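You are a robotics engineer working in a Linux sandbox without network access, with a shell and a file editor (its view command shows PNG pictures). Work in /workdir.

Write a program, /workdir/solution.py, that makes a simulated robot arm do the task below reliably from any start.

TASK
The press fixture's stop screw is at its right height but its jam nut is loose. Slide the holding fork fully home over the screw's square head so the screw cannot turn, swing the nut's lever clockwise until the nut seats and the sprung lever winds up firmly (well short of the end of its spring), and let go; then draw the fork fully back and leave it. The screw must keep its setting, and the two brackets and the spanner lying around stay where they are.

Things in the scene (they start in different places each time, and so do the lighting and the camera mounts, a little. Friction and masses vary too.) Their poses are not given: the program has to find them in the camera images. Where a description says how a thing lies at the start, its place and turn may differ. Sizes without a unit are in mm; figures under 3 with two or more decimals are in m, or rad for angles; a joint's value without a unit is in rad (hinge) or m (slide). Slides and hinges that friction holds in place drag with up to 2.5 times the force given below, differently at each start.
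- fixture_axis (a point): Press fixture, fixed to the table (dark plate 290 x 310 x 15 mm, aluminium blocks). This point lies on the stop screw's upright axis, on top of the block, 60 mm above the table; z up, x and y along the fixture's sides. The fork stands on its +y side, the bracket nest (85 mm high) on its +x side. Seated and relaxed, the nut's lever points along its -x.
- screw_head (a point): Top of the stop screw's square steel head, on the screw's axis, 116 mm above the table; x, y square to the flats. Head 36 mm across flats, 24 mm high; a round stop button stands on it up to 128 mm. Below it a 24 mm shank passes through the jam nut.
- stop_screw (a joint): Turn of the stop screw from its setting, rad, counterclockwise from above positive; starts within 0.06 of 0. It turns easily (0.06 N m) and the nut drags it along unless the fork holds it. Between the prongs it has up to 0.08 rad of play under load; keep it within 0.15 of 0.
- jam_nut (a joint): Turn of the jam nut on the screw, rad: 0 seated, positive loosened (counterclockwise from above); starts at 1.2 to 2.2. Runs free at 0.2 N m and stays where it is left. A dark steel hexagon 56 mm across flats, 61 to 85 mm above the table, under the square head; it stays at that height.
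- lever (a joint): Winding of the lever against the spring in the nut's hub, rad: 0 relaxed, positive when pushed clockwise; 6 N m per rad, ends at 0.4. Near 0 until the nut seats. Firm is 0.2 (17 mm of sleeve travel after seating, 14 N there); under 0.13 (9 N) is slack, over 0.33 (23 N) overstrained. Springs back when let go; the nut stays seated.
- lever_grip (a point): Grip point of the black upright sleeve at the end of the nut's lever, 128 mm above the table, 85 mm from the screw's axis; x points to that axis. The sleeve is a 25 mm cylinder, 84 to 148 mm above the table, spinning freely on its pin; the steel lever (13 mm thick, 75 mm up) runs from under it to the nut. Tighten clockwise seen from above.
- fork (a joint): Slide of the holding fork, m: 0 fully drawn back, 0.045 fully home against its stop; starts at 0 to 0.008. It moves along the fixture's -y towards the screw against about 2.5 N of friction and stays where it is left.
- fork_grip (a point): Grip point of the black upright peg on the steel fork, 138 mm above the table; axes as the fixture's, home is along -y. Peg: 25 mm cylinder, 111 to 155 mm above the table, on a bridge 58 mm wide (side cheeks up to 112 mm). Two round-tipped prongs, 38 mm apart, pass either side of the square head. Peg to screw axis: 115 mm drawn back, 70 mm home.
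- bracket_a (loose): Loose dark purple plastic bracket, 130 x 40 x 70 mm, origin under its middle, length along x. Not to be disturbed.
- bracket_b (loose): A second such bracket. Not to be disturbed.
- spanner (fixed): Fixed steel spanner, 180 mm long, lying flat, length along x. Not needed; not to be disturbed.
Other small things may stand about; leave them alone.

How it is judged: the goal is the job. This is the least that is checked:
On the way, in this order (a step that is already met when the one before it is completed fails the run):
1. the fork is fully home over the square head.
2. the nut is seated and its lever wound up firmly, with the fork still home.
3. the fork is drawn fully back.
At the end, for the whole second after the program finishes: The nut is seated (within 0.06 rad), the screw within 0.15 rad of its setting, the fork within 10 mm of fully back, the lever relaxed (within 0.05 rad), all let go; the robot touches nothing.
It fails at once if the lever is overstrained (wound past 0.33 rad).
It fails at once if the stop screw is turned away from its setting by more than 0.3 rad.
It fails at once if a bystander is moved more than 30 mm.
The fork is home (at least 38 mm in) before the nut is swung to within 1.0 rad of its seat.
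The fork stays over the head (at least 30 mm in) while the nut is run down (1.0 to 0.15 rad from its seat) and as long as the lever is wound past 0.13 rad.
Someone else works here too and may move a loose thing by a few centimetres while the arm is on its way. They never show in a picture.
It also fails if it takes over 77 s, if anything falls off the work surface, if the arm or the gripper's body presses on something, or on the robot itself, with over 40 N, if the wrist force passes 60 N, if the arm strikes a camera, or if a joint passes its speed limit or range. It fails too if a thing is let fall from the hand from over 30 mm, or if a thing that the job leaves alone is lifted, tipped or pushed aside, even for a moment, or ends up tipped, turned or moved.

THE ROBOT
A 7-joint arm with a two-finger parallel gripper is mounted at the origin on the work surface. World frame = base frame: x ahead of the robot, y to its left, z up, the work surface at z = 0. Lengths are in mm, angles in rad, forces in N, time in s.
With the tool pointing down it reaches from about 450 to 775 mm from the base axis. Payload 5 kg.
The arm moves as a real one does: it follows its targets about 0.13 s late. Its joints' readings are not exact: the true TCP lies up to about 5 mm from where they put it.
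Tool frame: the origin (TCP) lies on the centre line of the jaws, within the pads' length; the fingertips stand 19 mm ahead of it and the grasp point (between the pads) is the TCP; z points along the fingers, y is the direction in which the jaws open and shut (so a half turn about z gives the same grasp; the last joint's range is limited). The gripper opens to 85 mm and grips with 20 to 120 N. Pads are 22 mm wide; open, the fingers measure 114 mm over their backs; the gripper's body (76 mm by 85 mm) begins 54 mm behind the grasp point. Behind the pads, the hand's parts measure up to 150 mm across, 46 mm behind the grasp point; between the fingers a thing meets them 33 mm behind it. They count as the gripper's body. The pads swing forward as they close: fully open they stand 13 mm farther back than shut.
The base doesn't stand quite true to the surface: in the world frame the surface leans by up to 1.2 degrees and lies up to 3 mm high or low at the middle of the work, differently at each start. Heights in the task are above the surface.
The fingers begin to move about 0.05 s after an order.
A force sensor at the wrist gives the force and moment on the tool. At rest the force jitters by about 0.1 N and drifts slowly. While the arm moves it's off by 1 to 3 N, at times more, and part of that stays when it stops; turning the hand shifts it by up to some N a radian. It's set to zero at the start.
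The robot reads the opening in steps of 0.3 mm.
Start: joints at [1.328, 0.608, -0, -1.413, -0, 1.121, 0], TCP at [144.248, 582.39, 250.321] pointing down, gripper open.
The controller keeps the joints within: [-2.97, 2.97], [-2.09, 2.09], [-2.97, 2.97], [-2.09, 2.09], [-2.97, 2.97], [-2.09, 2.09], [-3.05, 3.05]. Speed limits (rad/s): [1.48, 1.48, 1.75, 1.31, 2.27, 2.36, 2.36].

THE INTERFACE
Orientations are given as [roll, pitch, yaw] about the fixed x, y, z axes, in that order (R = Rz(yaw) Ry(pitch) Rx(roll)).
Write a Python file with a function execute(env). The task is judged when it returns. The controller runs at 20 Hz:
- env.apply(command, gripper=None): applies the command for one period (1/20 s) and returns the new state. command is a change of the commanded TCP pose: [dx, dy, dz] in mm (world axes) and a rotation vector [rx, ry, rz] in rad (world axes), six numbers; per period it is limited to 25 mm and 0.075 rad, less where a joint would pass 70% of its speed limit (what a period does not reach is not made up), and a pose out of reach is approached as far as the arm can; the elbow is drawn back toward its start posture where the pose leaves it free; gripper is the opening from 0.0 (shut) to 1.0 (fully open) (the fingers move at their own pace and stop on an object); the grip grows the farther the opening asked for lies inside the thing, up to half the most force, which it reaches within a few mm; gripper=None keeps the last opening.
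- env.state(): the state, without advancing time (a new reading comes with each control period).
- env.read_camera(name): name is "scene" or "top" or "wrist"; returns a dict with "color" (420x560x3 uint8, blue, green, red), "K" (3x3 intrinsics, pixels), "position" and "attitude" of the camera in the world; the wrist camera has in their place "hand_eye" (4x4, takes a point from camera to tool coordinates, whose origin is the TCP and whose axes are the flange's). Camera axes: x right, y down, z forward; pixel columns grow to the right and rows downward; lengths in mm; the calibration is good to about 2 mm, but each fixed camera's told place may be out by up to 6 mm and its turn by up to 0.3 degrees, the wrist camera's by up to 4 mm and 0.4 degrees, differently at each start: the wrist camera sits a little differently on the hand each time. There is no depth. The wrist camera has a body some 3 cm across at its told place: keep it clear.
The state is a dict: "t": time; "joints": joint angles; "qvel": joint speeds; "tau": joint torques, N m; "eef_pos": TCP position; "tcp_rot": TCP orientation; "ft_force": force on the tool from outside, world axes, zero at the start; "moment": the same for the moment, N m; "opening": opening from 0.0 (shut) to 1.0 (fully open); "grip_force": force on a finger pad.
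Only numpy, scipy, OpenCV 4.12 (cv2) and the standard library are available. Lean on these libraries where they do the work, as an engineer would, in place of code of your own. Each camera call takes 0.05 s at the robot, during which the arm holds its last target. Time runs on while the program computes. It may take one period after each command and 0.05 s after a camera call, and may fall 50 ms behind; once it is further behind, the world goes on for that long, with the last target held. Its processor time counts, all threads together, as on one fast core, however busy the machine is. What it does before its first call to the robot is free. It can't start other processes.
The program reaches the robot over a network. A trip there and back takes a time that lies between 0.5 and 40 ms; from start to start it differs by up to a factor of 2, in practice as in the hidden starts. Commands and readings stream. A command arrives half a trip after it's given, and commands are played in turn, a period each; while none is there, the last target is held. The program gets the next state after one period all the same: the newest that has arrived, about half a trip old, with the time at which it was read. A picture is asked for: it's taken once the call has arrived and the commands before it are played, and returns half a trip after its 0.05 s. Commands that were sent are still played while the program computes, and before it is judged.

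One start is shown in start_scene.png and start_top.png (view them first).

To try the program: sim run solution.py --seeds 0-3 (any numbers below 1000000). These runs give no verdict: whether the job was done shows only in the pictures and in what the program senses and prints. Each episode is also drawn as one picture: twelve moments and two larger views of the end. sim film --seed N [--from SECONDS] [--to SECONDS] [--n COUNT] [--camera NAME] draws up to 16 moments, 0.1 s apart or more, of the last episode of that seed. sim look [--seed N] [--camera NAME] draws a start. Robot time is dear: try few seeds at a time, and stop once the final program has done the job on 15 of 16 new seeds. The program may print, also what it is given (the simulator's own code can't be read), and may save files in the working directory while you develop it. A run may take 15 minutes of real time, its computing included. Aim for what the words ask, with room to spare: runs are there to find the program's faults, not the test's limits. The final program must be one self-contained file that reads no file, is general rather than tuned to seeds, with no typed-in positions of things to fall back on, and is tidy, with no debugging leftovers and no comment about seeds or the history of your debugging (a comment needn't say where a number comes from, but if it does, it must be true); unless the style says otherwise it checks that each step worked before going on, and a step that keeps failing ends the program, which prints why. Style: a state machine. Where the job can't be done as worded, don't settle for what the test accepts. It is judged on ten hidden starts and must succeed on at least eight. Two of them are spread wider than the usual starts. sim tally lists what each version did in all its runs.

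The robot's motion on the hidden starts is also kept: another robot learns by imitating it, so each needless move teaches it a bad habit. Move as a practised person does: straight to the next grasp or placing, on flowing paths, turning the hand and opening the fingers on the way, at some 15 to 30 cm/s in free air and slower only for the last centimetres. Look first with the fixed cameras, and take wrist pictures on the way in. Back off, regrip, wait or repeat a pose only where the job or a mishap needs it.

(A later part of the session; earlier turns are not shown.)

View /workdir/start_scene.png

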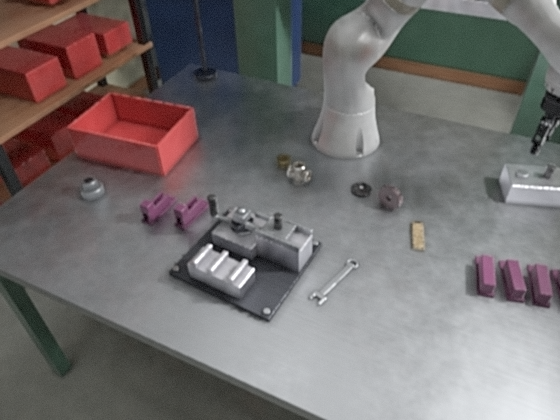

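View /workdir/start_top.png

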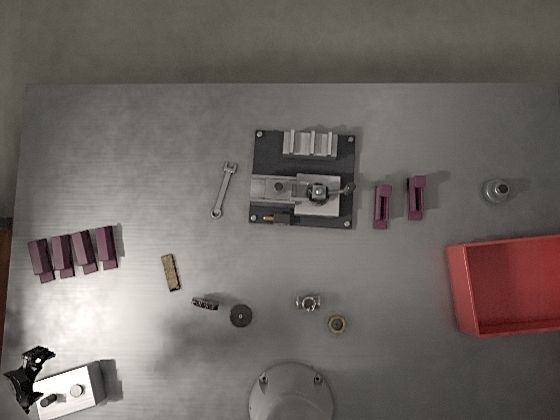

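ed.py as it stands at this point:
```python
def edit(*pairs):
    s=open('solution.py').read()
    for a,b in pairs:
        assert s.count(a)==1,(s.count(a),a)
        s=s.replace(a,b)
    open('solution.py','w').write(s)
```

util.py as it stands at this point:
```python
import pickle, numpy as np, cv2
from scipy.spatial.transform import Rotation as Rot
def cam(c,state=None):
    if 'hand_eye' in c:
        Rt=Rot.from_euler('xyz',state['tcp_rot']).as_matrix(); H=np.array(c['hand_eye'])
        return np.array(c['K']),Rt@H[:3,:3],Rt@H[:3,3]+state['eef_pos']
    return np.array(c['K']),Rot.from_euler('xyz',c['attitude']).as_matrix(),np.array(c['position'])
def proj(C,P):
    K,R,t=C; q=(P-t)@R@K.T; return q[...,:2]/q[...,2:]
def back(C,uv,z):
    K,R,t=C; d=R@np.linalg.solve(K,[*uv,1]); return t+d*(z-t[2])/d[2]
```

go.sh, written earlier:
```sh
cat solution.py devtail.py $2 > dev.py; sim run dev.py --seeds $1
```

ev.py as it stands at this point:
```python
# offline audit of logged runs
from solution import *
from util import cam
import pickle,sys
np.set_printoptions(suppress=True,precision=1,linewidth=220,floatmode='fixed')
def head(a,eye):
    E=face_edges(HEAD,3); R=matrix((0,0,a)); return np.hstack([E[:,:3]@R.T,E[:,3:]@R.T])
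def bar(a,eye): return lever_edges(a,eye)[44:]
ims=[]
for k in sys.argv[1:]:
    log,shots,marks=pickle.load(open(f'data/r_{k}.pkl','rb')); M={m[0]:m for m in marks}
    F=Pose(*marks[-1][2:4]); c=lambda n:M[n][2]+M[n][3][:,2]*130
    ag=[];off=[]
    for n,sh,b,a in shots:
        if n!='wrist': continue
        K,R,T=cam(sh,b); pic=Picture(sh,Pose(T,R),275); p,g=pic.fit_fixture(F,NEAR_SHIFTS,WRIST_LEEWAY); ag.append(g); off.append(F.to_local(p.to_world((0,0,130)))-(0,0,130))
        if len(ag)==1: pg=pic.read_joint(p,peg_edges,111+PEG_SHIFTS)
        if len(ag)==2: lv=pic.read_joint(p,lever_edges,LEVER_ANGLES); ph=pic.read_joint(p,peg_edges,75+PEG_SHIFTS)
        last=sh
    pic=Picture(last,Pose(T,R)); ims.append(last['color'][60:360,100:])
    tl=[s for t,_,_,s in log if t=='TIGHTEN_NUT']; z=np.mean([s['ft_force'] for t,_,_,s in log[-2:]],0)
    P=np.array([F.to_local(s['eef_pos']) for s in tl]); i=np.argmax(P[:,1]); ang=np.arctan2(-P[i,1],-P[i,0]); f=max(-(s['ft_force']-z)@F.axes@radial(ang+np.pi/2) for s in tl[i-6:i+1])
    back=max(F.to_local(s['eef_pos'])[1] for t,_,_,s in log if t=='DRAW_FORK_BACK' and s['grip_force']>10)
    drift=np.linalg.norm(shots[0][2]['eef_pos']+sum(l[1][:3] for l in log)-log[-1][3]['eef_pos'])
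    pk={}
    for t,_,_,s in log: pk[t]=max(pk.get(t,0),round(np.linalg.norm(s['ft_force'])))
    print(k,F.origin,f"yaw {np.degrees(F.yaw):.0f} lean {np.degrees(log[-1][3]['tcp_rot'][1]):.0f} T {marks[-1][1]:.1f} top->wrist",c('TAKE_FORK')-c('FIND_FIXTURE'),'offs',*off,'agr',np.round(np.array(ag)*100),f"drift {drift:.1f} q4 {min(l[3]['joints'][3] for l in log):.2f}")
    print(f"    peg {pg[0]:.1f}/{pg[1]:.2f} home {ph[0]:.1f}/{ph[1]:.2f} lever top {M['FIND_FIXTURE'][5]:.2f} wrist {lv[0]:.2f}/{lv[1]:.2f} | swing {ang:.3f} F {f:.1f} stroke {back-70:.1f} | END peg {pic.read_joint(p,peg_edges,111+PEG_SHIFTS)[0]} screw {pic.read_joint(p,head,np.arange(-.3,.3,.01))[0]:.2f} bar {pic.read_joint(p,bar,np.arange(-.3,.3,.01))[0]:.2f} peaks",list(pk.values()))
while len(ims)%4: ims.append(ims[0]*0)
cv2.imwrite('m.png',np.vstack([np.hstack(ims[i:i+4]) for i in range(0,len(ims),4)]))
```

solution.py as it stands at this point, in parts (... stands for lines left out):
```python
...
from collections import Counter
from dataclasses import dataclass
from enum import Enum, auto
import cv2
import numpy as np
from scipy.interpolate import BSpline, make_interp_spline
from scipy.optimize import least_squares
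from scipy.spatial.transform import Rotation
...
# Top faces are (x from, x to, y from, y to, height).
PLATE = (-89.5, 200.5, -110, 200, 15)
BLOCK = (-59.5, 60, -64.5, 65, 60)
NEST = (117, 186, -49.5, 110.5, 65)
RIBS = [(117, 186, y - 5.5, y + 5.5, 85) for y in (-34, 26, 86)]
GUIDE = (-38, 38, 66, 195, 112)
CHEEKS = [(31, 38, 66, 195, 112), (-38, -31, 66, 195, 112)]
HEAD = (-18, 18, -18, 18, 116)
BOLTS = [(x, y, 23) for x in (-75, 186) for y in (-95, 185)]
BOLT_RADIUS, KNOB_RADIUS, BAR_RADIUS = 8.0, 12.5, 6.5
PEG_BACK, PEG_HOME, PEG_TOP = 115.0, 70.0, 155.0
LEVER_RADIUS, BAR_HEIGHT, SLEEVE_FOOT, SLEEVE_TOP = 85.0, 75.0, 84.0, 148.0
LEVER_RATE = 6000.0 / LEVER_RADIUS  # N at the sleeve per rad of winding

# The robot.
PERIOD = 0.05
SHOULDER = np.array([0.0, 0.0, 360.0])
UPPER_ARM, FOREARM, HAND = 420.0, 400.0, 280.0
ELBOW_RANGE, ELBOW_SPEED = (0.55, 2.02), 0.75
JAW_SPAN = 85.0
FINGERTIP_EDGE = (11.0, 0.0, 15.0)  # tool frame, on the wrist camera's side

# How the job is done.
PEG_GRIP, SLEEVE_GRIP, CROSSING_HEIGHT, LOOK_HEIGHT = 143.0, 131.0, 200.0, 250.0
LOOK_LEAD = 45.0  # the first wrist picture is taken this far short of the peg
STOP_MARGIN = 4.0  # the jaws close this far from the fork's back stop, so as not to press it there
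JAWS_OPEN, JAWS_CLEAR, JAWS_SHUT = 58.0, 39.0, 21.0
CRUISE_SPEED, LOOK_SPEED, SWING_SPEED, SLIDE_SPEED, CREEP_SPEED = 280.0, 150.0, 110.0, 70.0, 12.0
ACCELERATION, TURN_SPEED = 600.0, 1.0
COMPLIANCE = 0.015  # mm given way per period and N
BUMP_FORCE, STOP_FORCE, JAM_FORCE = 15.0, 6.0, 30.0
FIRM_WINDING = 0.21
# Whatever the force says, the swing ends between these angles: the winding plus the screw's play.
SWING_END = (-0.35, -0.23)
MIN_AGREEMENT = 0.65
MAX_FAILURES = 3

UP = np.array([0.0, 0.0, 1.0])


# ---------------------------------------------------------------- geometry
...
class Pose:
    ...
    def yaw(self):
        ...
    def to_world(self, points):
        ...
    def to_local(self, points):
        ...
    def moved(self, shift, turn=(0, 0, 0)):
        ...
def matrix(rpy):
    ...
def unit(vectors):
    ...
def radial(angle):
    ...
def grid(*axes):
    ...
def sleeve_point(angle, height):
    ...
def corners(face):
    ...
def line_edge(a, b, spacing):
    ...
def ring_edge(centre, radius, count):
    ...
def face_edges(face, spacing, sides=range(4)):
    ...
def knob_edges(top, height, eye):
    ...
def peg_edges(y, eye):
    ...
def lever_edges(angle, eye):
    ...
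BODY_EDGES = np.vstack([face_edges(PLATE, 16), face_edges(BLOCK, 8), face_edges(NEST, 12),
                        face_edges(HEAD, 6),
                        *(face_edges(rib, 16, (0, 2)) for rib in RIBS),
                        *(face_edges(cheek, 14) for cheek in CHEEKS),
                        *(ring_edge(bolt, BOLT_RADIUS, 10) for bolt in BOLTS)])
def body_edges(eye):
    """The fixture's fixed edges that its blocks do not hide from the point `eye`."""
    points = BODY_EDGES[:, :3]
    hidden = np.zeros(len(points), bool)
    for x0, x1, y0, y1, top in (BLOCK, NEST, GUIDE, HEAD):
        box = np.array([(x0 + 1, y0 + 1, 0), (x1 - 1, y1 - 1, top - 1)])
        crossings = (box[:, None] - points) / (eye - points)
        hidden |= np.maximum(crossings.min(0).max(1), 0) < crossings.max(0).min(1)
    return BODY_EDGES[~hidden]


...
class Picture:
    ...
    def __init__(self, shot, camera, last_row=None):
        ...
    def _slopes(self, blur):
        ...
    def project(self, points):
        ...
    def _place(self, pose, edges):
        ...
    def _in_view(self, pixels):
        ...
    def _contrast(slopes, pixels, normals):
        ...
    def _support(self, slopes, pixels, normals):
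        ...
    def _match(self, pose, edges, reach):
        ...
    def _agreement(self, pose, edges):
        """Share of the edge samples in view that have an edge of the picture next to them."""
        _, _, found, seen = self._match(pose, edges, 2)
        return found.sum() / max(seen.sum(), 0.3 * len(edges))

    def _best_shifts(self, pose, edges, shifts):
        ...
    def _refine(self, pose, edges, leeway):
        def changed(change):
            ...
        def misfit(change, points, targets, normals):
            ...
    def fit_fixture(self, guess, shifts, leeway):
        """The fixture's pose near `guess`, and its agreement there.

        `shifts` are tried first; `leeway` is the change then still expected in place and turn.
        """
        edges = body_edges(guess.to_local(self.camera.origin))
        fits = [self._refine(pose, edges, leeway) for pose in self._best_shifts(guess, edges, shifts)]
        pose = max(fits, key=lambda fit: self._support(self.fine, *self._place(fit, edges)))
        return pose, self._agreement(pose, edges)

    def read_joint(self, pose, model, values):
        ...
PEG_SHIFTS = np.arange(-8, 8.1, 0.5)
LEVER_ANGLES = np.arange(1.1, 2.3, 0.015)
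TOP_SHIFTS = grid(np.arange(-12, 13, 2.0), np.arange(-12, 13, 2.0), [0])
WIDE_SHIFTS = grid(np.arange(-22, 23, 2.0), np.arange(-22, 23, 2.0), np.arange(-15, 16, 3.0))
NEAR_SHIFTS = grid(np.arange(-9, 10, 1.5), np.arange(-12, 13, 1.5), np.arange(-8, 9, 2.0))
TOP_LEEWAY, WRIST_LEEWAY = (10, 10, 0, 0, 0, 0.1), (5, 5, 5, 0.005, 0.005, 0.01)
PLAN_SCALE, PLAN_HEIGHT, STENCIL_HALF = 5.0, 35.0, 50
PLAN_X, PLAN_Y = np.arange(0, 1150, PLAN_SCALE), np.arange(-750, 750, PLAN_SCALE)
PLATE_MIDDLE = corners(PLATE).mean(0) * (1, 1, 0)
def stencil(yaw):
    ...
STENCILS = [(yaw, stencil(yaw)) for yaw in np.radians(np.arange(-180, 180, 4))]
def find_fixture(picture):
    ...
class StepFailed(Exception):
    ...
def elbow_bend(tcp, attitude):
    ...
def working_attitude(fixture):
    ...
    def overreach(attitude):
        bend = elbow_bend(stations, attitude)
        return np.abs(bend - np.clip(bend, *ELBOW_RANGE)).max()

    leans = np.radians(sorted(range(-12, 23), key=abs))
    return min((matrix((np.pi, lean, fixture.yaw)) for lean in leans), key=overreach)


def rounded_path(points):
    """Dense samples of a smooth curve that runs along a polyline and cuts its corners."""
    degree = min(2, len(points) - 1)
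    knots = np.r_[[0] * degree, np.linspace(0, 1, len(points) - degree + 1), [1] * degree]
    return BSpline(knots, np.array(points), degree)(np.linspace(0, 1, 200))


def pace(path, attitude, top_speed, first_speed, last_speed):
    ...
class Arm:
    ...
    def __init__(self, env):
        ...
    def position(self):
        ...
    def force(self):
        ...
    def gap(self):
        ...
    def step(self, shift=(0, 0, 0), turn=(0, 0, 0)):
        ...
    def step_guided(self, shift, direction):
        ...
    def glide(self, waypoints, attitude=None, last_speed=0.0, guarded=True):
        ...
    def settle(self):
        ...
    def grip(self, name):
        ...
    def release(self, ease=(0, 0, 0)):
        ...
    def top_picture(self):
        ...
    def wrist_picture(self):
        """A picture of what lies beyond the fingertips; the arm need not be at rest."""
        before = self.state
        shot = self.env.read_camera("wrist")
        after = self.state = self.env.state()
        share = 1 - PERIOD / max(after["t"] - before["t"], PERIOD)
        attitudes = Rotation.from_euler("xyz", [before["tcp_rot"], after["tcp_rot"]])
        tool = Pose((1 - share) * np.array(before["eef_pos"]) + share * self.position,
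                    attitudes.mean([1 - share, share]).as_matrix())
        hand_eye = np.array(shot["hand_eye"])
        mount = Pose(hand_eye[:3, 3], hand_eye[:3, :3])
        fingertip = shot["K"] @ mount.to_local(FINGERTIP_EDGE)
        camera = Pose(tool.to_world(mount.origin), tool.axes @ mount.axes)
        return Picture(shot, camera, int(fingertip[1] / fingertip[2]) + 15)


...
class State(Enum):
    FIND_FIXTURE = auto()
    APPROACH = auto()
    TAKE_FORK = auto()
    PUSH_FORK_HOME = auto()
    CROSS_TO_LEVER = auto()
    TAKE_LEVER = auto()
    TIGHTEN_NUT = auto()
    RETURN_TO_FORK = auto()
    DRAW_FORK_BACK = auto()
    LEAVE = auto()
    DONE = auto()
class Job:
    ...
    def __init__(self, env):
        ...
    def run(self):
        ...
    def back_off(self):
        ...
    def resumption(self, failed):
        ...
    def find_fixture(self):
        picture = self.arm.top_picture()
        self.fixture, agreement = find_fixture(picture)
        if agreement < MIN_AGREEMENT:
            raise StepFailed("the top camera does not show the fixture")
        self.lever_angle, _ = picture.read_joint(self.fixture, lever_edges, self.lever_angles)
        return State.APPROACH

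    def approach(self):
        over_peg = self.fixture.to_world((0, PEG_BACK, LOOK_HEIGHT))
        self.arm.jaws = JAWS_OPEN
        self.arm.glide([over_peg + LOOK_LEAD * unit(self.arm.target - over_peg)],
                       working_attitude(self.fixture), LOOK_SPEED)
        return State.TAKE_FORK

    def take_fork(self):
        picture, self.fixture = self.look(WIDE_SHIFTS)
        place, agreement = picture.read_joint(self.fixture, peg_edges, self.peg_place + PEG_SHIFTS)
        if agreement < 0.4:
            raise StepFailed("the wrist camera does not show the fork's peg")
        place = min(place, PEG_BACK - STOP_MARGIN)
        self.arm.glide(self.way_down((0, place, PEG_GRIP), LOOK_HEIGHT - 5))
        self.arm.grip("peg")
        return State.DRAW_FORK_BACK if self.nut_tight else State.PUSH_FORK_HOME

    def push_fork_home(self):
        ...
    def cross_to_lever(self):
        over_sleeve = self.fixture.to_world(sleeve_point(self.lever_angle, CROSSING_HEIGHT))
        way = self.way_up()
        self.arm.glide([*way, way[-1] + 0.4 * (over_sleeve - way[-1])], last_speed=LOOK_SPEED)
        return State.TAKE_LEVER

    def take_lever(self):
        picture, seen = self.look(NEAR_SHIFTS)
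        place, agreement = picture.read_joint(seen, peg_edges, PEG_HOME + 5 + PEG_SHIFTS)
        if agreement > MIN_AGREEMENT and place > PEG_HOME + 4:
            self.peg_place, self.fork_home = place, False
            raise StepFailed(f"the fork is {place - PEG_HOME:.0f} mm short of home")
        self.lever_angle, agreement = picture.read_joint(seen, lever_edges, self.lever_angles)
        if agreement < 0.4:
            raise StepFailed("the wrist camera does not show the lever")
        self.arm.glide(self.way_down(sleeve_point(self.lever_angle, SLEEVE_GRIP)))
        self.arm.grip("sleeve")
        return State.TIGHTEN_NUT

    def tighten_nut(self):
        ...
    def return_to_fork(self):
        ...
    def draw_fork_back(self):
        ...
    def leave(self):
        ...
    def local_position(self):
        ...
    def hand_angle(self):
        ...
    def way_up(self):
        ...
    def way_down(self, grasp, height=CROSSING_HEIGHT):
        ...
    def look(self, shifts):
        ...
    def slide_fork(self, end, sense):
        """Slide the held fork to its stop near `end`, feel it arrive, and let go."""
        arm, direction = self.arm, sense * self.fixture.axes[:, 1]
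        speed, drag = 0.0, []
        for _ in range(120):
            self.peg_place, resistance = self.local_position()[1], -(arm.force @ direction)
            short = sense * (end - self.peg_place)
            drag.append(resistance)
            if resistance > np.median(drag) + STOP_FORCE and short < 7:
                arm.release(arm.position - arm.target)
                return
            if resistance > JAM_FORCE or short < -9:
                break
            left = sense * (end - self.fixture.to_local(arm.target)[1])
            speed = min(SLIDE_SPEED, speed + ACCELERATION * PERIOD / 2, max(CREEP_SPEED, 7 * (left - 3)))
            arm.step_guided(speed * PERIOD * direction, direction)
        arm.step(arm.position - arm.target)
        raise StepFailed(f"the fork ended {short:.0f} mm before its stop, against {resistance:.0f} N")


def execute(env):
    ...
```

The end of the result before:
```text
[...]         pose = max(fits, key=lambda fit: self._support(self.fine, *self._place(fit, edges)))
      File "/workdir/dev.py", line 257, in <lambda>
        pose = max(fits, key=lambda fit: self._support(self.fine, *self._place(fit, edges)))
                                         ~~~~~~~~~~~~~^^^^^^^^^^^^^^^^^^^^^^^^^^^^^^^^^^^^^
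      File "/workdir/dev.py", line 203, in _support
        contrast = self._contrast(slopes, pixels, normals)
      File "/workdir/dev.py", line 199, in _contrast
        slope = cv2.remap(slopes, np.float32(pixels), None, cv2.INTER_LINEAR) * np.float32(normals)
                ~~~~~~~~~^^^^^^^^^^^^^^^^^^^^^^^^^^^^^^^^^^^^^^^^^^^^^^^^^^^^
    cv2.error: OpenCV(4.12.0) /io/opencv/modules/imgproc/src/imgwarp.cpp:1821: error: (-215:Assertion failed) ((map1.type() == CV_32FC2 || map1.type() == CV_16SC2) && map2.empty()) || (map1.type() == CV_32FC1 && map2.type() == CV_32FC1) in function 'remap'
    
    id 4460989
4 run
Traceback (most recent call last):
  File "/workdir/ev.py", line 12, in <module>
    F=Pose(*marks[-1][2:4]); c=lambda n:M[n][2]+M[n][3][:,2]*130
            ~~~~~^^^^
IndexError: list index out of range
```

```bash
cd /workdir; python3 - <<'E'
from ed import edit
edit(("self._support(self.fine, *self._place(fit, edges)))","self._support(self.fine, *self._place(fit, edges[None]))[0])"))
E
cat > t5.py <<'E'
from solution import *
import glob,pickle,time
for fn in sorted(glob.glob('data/g_*')):
    d=pickle.load(open(fn,'rb'))['top']; t=time.time()
    pic=Picture(d,Pose(np.array(d['position']),matrix(d['attitude']))); p,a=find_fixture(pic)
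    print(p.origin.round(),round(np.degrees(p.yaw),1),round(a,2),round(time.time()-t,3))
E
export OMP_NUM_THREADS=1; python3 t5.py && python3 ev.py 4150468 && sh go.sh 1,11,12,13 > out.txt; cut -c1-200 out.txt | head -60; python3 ev.py $(awk '$1=="id"{print $2}' out.txt)
```

```text
[508.  78.   0.] -30.3 0.87 0.105
[463. -27.   0.] -21.9 0.87 0.102
[ 653. -135.    0.] -7.2 0.87 0.101
[659. 129.   0.] 10.0 0.82 0.102
[564.   0.   0.] 2.8 0.87 0.101
[550. 122.   0.] -21.2 0.91 0.099
[609. -39.   0.] -19.8 0.89 0.099
[505. -49.   0.] -12.4 0.88 0.098
[515.  45.   0.] 42.4 0.83 0.097
[633.  29.   0.] 2.7 0.91 0.097
[481.  32.   0.] 0.3 0.88 0.095
[676. 138.   0.] -0.2 0.87 0.097
[ 622. -130.    0.] -29.9 0.9 0.098
[647. -47.   0.] -22.3 0.88 0.097
4150468 [500.2 -45.3  -0.3] yaw -12 lean 3 T 14.6 top->wrist [-5.2 -1.8 -0.4] offs [ 0.0 -2.6  0.3] [-0.6 -0.9  2.0] [-0.4 -2.9  1.4] agr [96.0 82.0 91.0] drift 0.1 q4 -2.02
    peg 111.0/0.89 home 70.5/0.59 lever top 1.82 wrist 2.07/0.83 | swing -0.262 F 12.7 stroke 45.8 | END peg 116.0 screw -0.06 bar -0.03 peaks [3, 19, 22, 3, 13, 14, 15, 18, 3, 2]
seed 1: ran (15.83 s, 0.23 s of it while the program computed)
  peaks (forces smoothed over 0.04 s; joint_speed as a share of its limit): {'wrist_N': 20.97, 'joint_speed': 0.41}
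  printed:
    Done: the nut is tight and the fork is drawn back.
    id 4179563
seed 11: ran (18.95 s, 0.23 s of it while the program computed)
  peaks (forces smoothed over 0.04 s; joint_speed as a share of its limit): {'wrist_N': 20.6, 'joint_speed': 0.51}
  printed:
    TAKE_FORK failed: the wrist camera does not show the fork's peg
    TAKE_LEVER failed: the wrist camera does not show the fixture where it should be
    Done: the nut is tight and the fork is drawn back.
    id 3942424
seed 12: ran (16.12 s, 0.21 s of it while the program computed)
  peaks (forces smoothed over 0.04 s; joint_speed as a share of its limit): {'wrist_N': 16.29, 'joint_speed': 0.54}
  printed:
    Done: the nut is tight and the fork is drawn back.
    id 4002772
seed 13: ran (17.47 s, 0.21 s of it while the program computed)
  peaks (forces smoothed over 0.04 s; joint_speed as a share of its limit): {'wrist_N': 17.64, 'joint_speed': 0.56}
  printed:
    TAKE_LEVER failed: the wrist camera does not show the lever
    Done: the nut is tight and the fork is drawn back.
    id 4460989
seed 1 drawn, picture: /workdir/pics/film_24_1.png
seed 11 drawn, picture: /workdir/pics/film_24_11.png
seed 12 drawn, picture: /workdir/pics/film_24_12.png
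seed 13 drawn, picture: /workdir/pics/film_24_13.png
4 run
4179563 [518.9  38.2  -1.5] yaw 43 lean -0 T 14.1 top->wrist [ 5.6 -6.9 -1.5] offs [0.0 0.3 0.1] [-0.0  1.2  1.1] [0.0 0.7 0.7] agr [89.0 76.0 86.0] drift 0.1 q4 -1.98
    peg 110.0/0.82 home 70.5/0.68 lever top 1.49 wrist 1.50/0.57 | swing -0.290 F 14.7 stroke 45.7 | END peg 116.5 screw -0.06 bar -0.06 peaks [3, 10, 17, 3, 5, 15, 8, 24, 2, 1]
3942424 [468.3 -23.5  -5.2] yaw -21 lean 12 T 17.2 top->wrist [ 2.5  1.6 -5.2] offs [ 1.9 -4.1  1.4] [-0.0 -3.4 -0.1] [-0.4 -5.1 -0.9] [ 0.0 -2.7 -0.7] [-1.1 -3.2 -0.2] agr [83.0 92.0 63.0 84.0 79.0] drift 0.0 q4 -2.01
    peg 114.5/0.43 home 72.5/0.50 lever top 1.37 wrist 1.40/0.74 | swing -0.269 F 13.1 stroke 46.0 | END peg 116.0 screw -0.05 bar -0.03 peaks [2, 8, 24, 2, 4, 13, 7, 23, 2, 1]
4002772 [660.2 130.4   2.8] yaw 10 lean -0 T 14.4 top->wrist [-0.0  0.7  2.8] offs [-0.1 -0.8  0.0] [1.3 0.8 1.1] [-0.2 -1.5 -0.1] agr [94.0 82.0 87.0] drift 0.1 q4 -1.55
    peg 110.5/1.00 home 69.5/0.86 lever top 1.10 wrist 1.50/0.52 | swing -0.255 F 13.1 stroke 45.8 | END peg 116.0 screw -0.07 bar -0.07 peaks [3, 6, 19, 2, 3, 13, 6, 18, 2, 2]
4460989 [672.4 139.3   0.7] yaw -0 lean -0 T 15.8 top->wrist [-2.3 -3.3  0.7] offs [ 0.0 -3.5 -0.0] [-0.8 -3.5 -1.1] [-0.2 -3.5 -0.7] [-0.8 -3.9 -0.4] agr [92.0 84.0 85.0 81.0] drift 0.1 q4 -1.51
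    peg 110.5/1.00 home 70.5/0.60 lever top 1.70 wrist 1.35/0.53 | swing -0.284 F 13.9 stroke 45.8 | END peg 115.5 screw -0.05 bar -0.09 peaks [2, 7, 21, 3, 4, 13, 4, 20, 2, 2]
```

```bash
cd /workdir; cat > ov.py <<'E'
from solution import *
from util import cam
import pickle,sys
def draw(pic,img,pose,E,f):
    im=cv2.resize(cv2.convertScaleAbs(img,alpha=1.4),None,fx=f,fy=f,interpolation=cv2.INTER_CUBIC)
    _,_,found,_=pic._match(pose,E,2.0)
    for p,k in zip(pic.project(pose.to_world(E[:,:3])),found): cv2.circle(im,tuple(np.int32(np.round((p+.5)*f-.5))),1,(0,255,0) if k else (0,0,255),-1)
    return im
rows=[]
for k in sys.argv[1:]:
    log,shots,marks=pickle.load(open(f'data/r_{k}.pkl','rb')); F=Pose(*marks[-1][2:4]); r=[]
    for tag in ('APPROACH','CROSS_TO_LEVER'):
        t=[m[1] for m in marks if m[0]==tag][0]
        n,sh,b,a=min(shots[1:],key=lambda s:abs(s[2]['t']-t))
        K,R,T=cam(sh,b); pic=Picture(sh,Pose(T,R),264); p,g=pic.fit_fixture(F,NEAR_SHIFTS,WRIST_LEEWAY); eye=p.to_local(T)
        y,ga=pic.read_joint(p,peg_edges,(111 if tag=='APPROACH' else 75)+PEG_SHIFTS); l,gl=pic.read_joint(p,lever_edges,LEVER_ANGLES)
        print(k,round(g,2),y,round(ga,2),round(l,2),round(gl,2),a['t']-b['t'])
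        r.append(draw(pic,sh['color'],p,np.vstack([body_edges(eye),peg_edges(y,eye),lever_edges(l,eye)]),1.7)[:490])
    rows.append(np.hstack(r))
cv2.imwrite('m.png',np.vstack(rows))
E
python3 ov.py 3942424 4460989 4002772
```

View /workdir/m.png

```text
3942424 0.83 114.5 0.43 1.38 0.53 0.04999999999999982
3942424 0.63 70.5 0.45 1.4 0.5 0.04999999999999982
4460989 0.92 110.5 1.0 1.32 0.79 0.050000000000000266
4460989 0.82 70.0 0.79 1.68 0.32 0.058399999999999785
4002772 0.94 110.5 1.0 1.5 0.75 0.050000000000000266
4002772 0.82 69.5 0.86 1.5 0.52 0.058399999999999785
```

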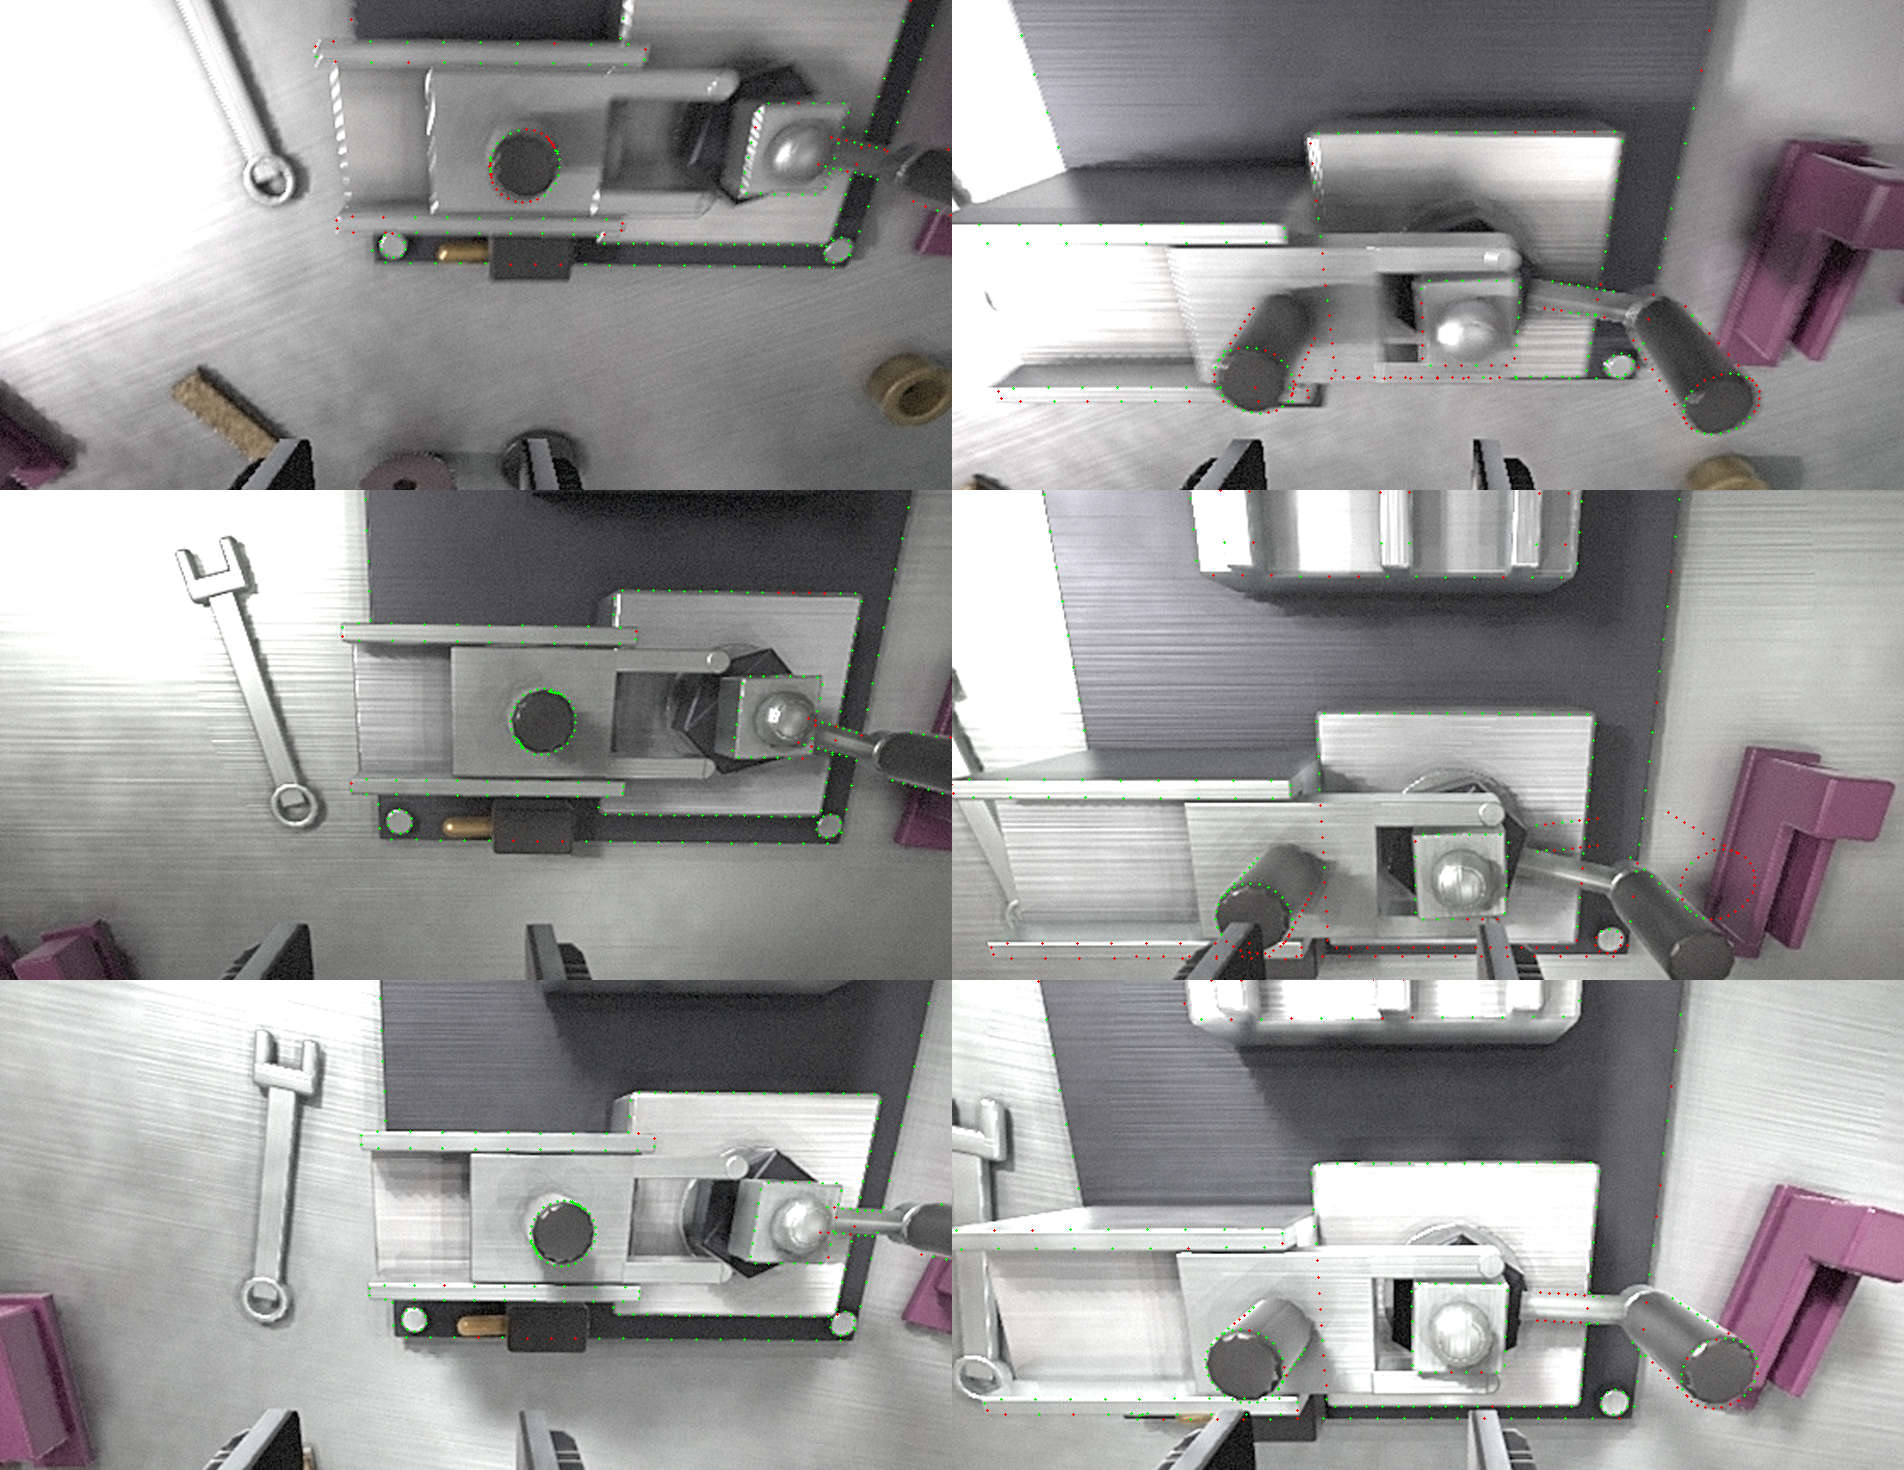

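```bash
cd /workdir; python3 - <<'E'
from ed import edit
edit(
("HEAD = (-18, 18, -18, 18, 116)\n","HEAD = (-18, 18, -18, 18, 116)\nFORK_SWEEP = (-29, 29, -18, 66, 111)\n"),
("(BLOCK, NEST, GUIDE, HEAD)","(BLOCK, NEST, GUIDE, HEAD, FORK_SWEEP)"),
("that its blocks do not hide","that its other parts do not hide"),
("LOOK_LEAD = 45.0  # the first wrist picture is taken this far short of the peg","LOOK_LEAD = 28.0  # wrist pictures are taken this far short of being over the peg or the sleeve"),
("280.0, 150.0, 110.0, 70.0, 12.0","280.0, 100.0, 120.0, 80.0, 12.0"),
("_, _, found, seen = self._match(pose, edges, 2)","_, _, found, seen = self._match(pose, edges, 3)"),
("int(fingertip[1] / fingertip[2]) + 15)","int(fingertip[1] / fingertip[2]) + FINGERTIP_ROWS)"),
("on the wrist camera's side\n","on the wrist camera's side\nFINGERTIP_ROWS = 50  # rows of a wrist picture past that edge in which the hand hides little\n"),
('''        self.lever_angle, _ = picture.read_joint(self.fixture, lever_edges, self.lever_angles)
        return State.APPROACH''','''        return State.APPROACH'''),
('''        picture = self.arm.top_picture()
        self.fixture, agreement = find_fixture(picture)''','''        self.fixture, agreement = find_fixture(self.arm.top_picture())'''),
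('''        if agreement < 0.4:
            raise StepFailed("the wrist camera does not show the fork's peg")
''','''        if agreement < MIN_PART_AGREEMENT:
            raise StepFailed("the wrist camera does not show the fork's peg")
        self.lever_angle, _ = picture.read_joint(self.fixture, lever_edges, self.lever_angles[::2])
'''),
("agreement < 0.4:","agreement < MIN_PART_AGREEMENT:"),
("MIN_AGREEMENT = 0.65","MIN_AGREEMENT, MIN_PART_AGREEMENT = 0.65, 0.45"),
("way[-1] + 0.4 * (over_sleeve - way[-1])]","look_point(way[-1], over_sleeve)]"),
("over_peg + LOOK_LEAD * unit(self.arm.target - over_peg)],\n                       working","look_point(self.arm.target, over_peg)],\n                       working"),
('''def rounded_path(''','''def look_point(start, goal):
    return goal + LOOK_LEAD * unit(start - goal)


def rounded_path('''),
('''        place, agreement = picture.read_joint(seen, peg_edges, PEG_HOME + 5 + PEG_SHIFTS)
        if agreement > MIN_AGREEMENT and place > PEG_HOME + 4:
            self.peg_place, self.fork_home = place, False
            raise StepFailed(f"the fork is {place - PEG_HOME:.0f} mm short of home")
''',''),
('''short < 7:
                arm.release(arm.position - arm.target)''','''short < STOP_WINDOW:
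                arm.release(arm.position - arm.target - direction)'''),
("short < -9:","short < -STOP_WINDOW:"),
("JAWS_OPEN, JAWS_CLEAR,","STOP_WINDOW = 10.0  # a stop must be felt within this distance of where it is expected\nJAWS_OPEN, JAWS_CLEAR,"),
)
E
sed -i "s/,275)/,300)/; s/M\['FIND_FIXTURE'\]\[5\]/M['TAKE_FORK'][5]/; s/lever top/lever first/; s/ home {ph\[0\]:.1f}\/{ph\[1\]:.2f}//" ev.py; sed -i 's/,264)/,300)/; s/:490/:520/' ov.py
export OMP_NUM_THREADS=1; python3 t5.py | tail -3 && python3 ov.py 3942424 4460989 4002772 && sh go.sh 11,13,5,8,9 > out.txt; cut -c1-200 out.txt | grep -v drawn, | head -60; python3 ev.py $(awk '$1=="id"{print $2}' out.txt)
```

```text
[676. 138.   0.] -0.3 0.88 0.118
[ 622. -130.    0.] -30.1 0.92 0.119
[648. -47.   0.] -22.4 0.9 0.121
3942424 0.89 114.5 0.57 1.38 0.74 0.04999999999999982
3942424 0.78 70.5 0.73 1.4 0.72 0.04999999999999982
4460989 0.97 110.5 1.0 1.32 0.79 0.050000000000000266
4460989 0.87 70.5 0.8 1.35 0.82 0.058399999999999785
4002772 0.95 110.5 1.0 1.5 0.7 0.050000000000000266
4002772 0.86 69.5 0.98 1.5 0.8 0.058399999999999785
seed 11: ran (16.17 s, 0.21 s of it while the program computed)
  peaks (forces smoothed over 0.04 s; joint_speed as a share of its limit): {'wrist_N': 19.48, 'joint_speed': 0.51}
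  printed:
    Done: the nut is tight and the fork is drawn back.
    id 3942424
seed 13: ran (15.77 s, 0.21 s of it while the program computed)
  peaks (forces smoothed over 0.04 s; joint_speed as a share of its limit): {'wrist_N': 17.42, 'joint_speed': 0.56}
  printed:
    Done: the nut is tight and the fork is drawn back.
    id 4460989
seed 5: ran (16.05 s, 0.19 s of it while the program computed)
  peaks (forces smoothed over 0.04 s; joint_speed as a share of its limit): {'wrist_N': 14.36, 'joint_speed': 0.55}
  printed:
    Done: the nut is tight and the fork is drawn back.
    id 4075276
seed 8: ran (16.31 s, 0.2 s of it while the program computed)
  peaks (forces smoothed over 0.04 s; joint_speed as a share of its limit): {'wrist_N': 19.37, 'joint_speed': 0.47}
  printed:
    Done: the nut is tight and the fork is drawn back.
    id 4377881
seed 9: ran (16.09 s, 0.18 s of it while the program computed)
  peaks (forces smoothed over 0.04 s; joint_speed as a share of its limit): {'wrist_N': 12.88, 'joint_speed': 0.52}
  printed:
    Done: the nut is tight and the fork is drawn back.
    id 4244518
5 run
3942424 [469.4 -23.8  -4.4] yaw -22 lean 12 T 14.5 top->wrist [ 3.4  0.6 -4.4] offs [-0.1 -4.1 -0.1] [-1.4 -2.9 -2.0] [-2.7 -3.2 -0.9] agr [95.0 80.0 86.0] drift 0.1 q4 -2.01
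    peg 114.5/0.84 lever first 1.13 wrist 1.40/0.82 | swing -0.262 F 13.3 stroke 45.9 | END peg 115.5 screw -0.05 bar -0.03 peaks [2, 12, 22, 2, 5, 13, 6, 23, 2, 1]
4460989 [672.3 139.5   0.1] yaw -0 lean -0 T 14.1 top->wrist [-2.7 -3.5  0.1] offs [ 0.0 -3.9  0.0] [ 0.4 -3.1  0.1] [-0.7 -4.3 -0.2] agr [93.0 86.0 91.0] drift 0.1 q4 -1.51
    peg 110.5/1.00 lever first 1.34 wrist 1.34/0.87 | swing -0.277 F 13.4 stroke 45.7 | END peg 116.0 screw -0.05 bar -0.09 peaks [2, 8, 16, 3, 4, 13, 4, 19, 2, 2]
4075276 [555.2 125.4  -2.9] yaw -21 lean -0 T 14.3 top->wrist [ 4.4 -2.0 -3.0] offs [-1.0 -2.9 -0.0] [-0.4 -2.0  0.4] [-1.7 -3.3 -0.1] agr [94.0 84.0 88.0] drift 0.1 q4 -1.87
    peg 110.5/0.80 lever first 1.25 wrist 1.25/0.78 | swing -0.276 F 13.7 stroke 45.7 | END peg 116.0 screw -0.04 bar -0.05 peaks [3, 7, 16, 3, 6, 15, 5, 18, 2, 2]
4377881 [480.1  37.1   0.6] yaw 1 lean 8 T 14.6 top->wrist [-0.6  4.4  0.6] offs [-0.0 -0.9 -0.3] [-0.4  0.5 -1.0] [-0.6 -0.7 -1.2] agr [96.0 88.0 92.0] drift 0.1 q4 -2.01
    peg 111.5/0.82 lever first 2.06 wrist 2.07/0.83 | swing -0.268 F 13.4 stroke 45.9 | END peg 116.0 screw -0.04 bar -0.03 peaks [3, 8, 21, 4, 5, 12, 7, 20, 3, 2]
4244518 [629.0  29.3  -3.1] yaw 3 lean -0 T 14.4 top->wrist [-3.4 -2.6 -3.0] offs [ 0.1 -4.0 -0.1] [-0.6 -3.3  1.1] [-0.8 -3.6  0.6] agr [90.0 83.0 89.0] drift 0.1 q4 -1.68
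    peg 109.0/1.00 lever first 1.97 wrist 1.98/0.77 | swing -0.262 F 13.0 stroke 45.6 | END peg 116.0 screw -0.05 bar -0.06 peaks [2, 5, 14, 2, 4, 14, 4, 14, 2, 1]
```

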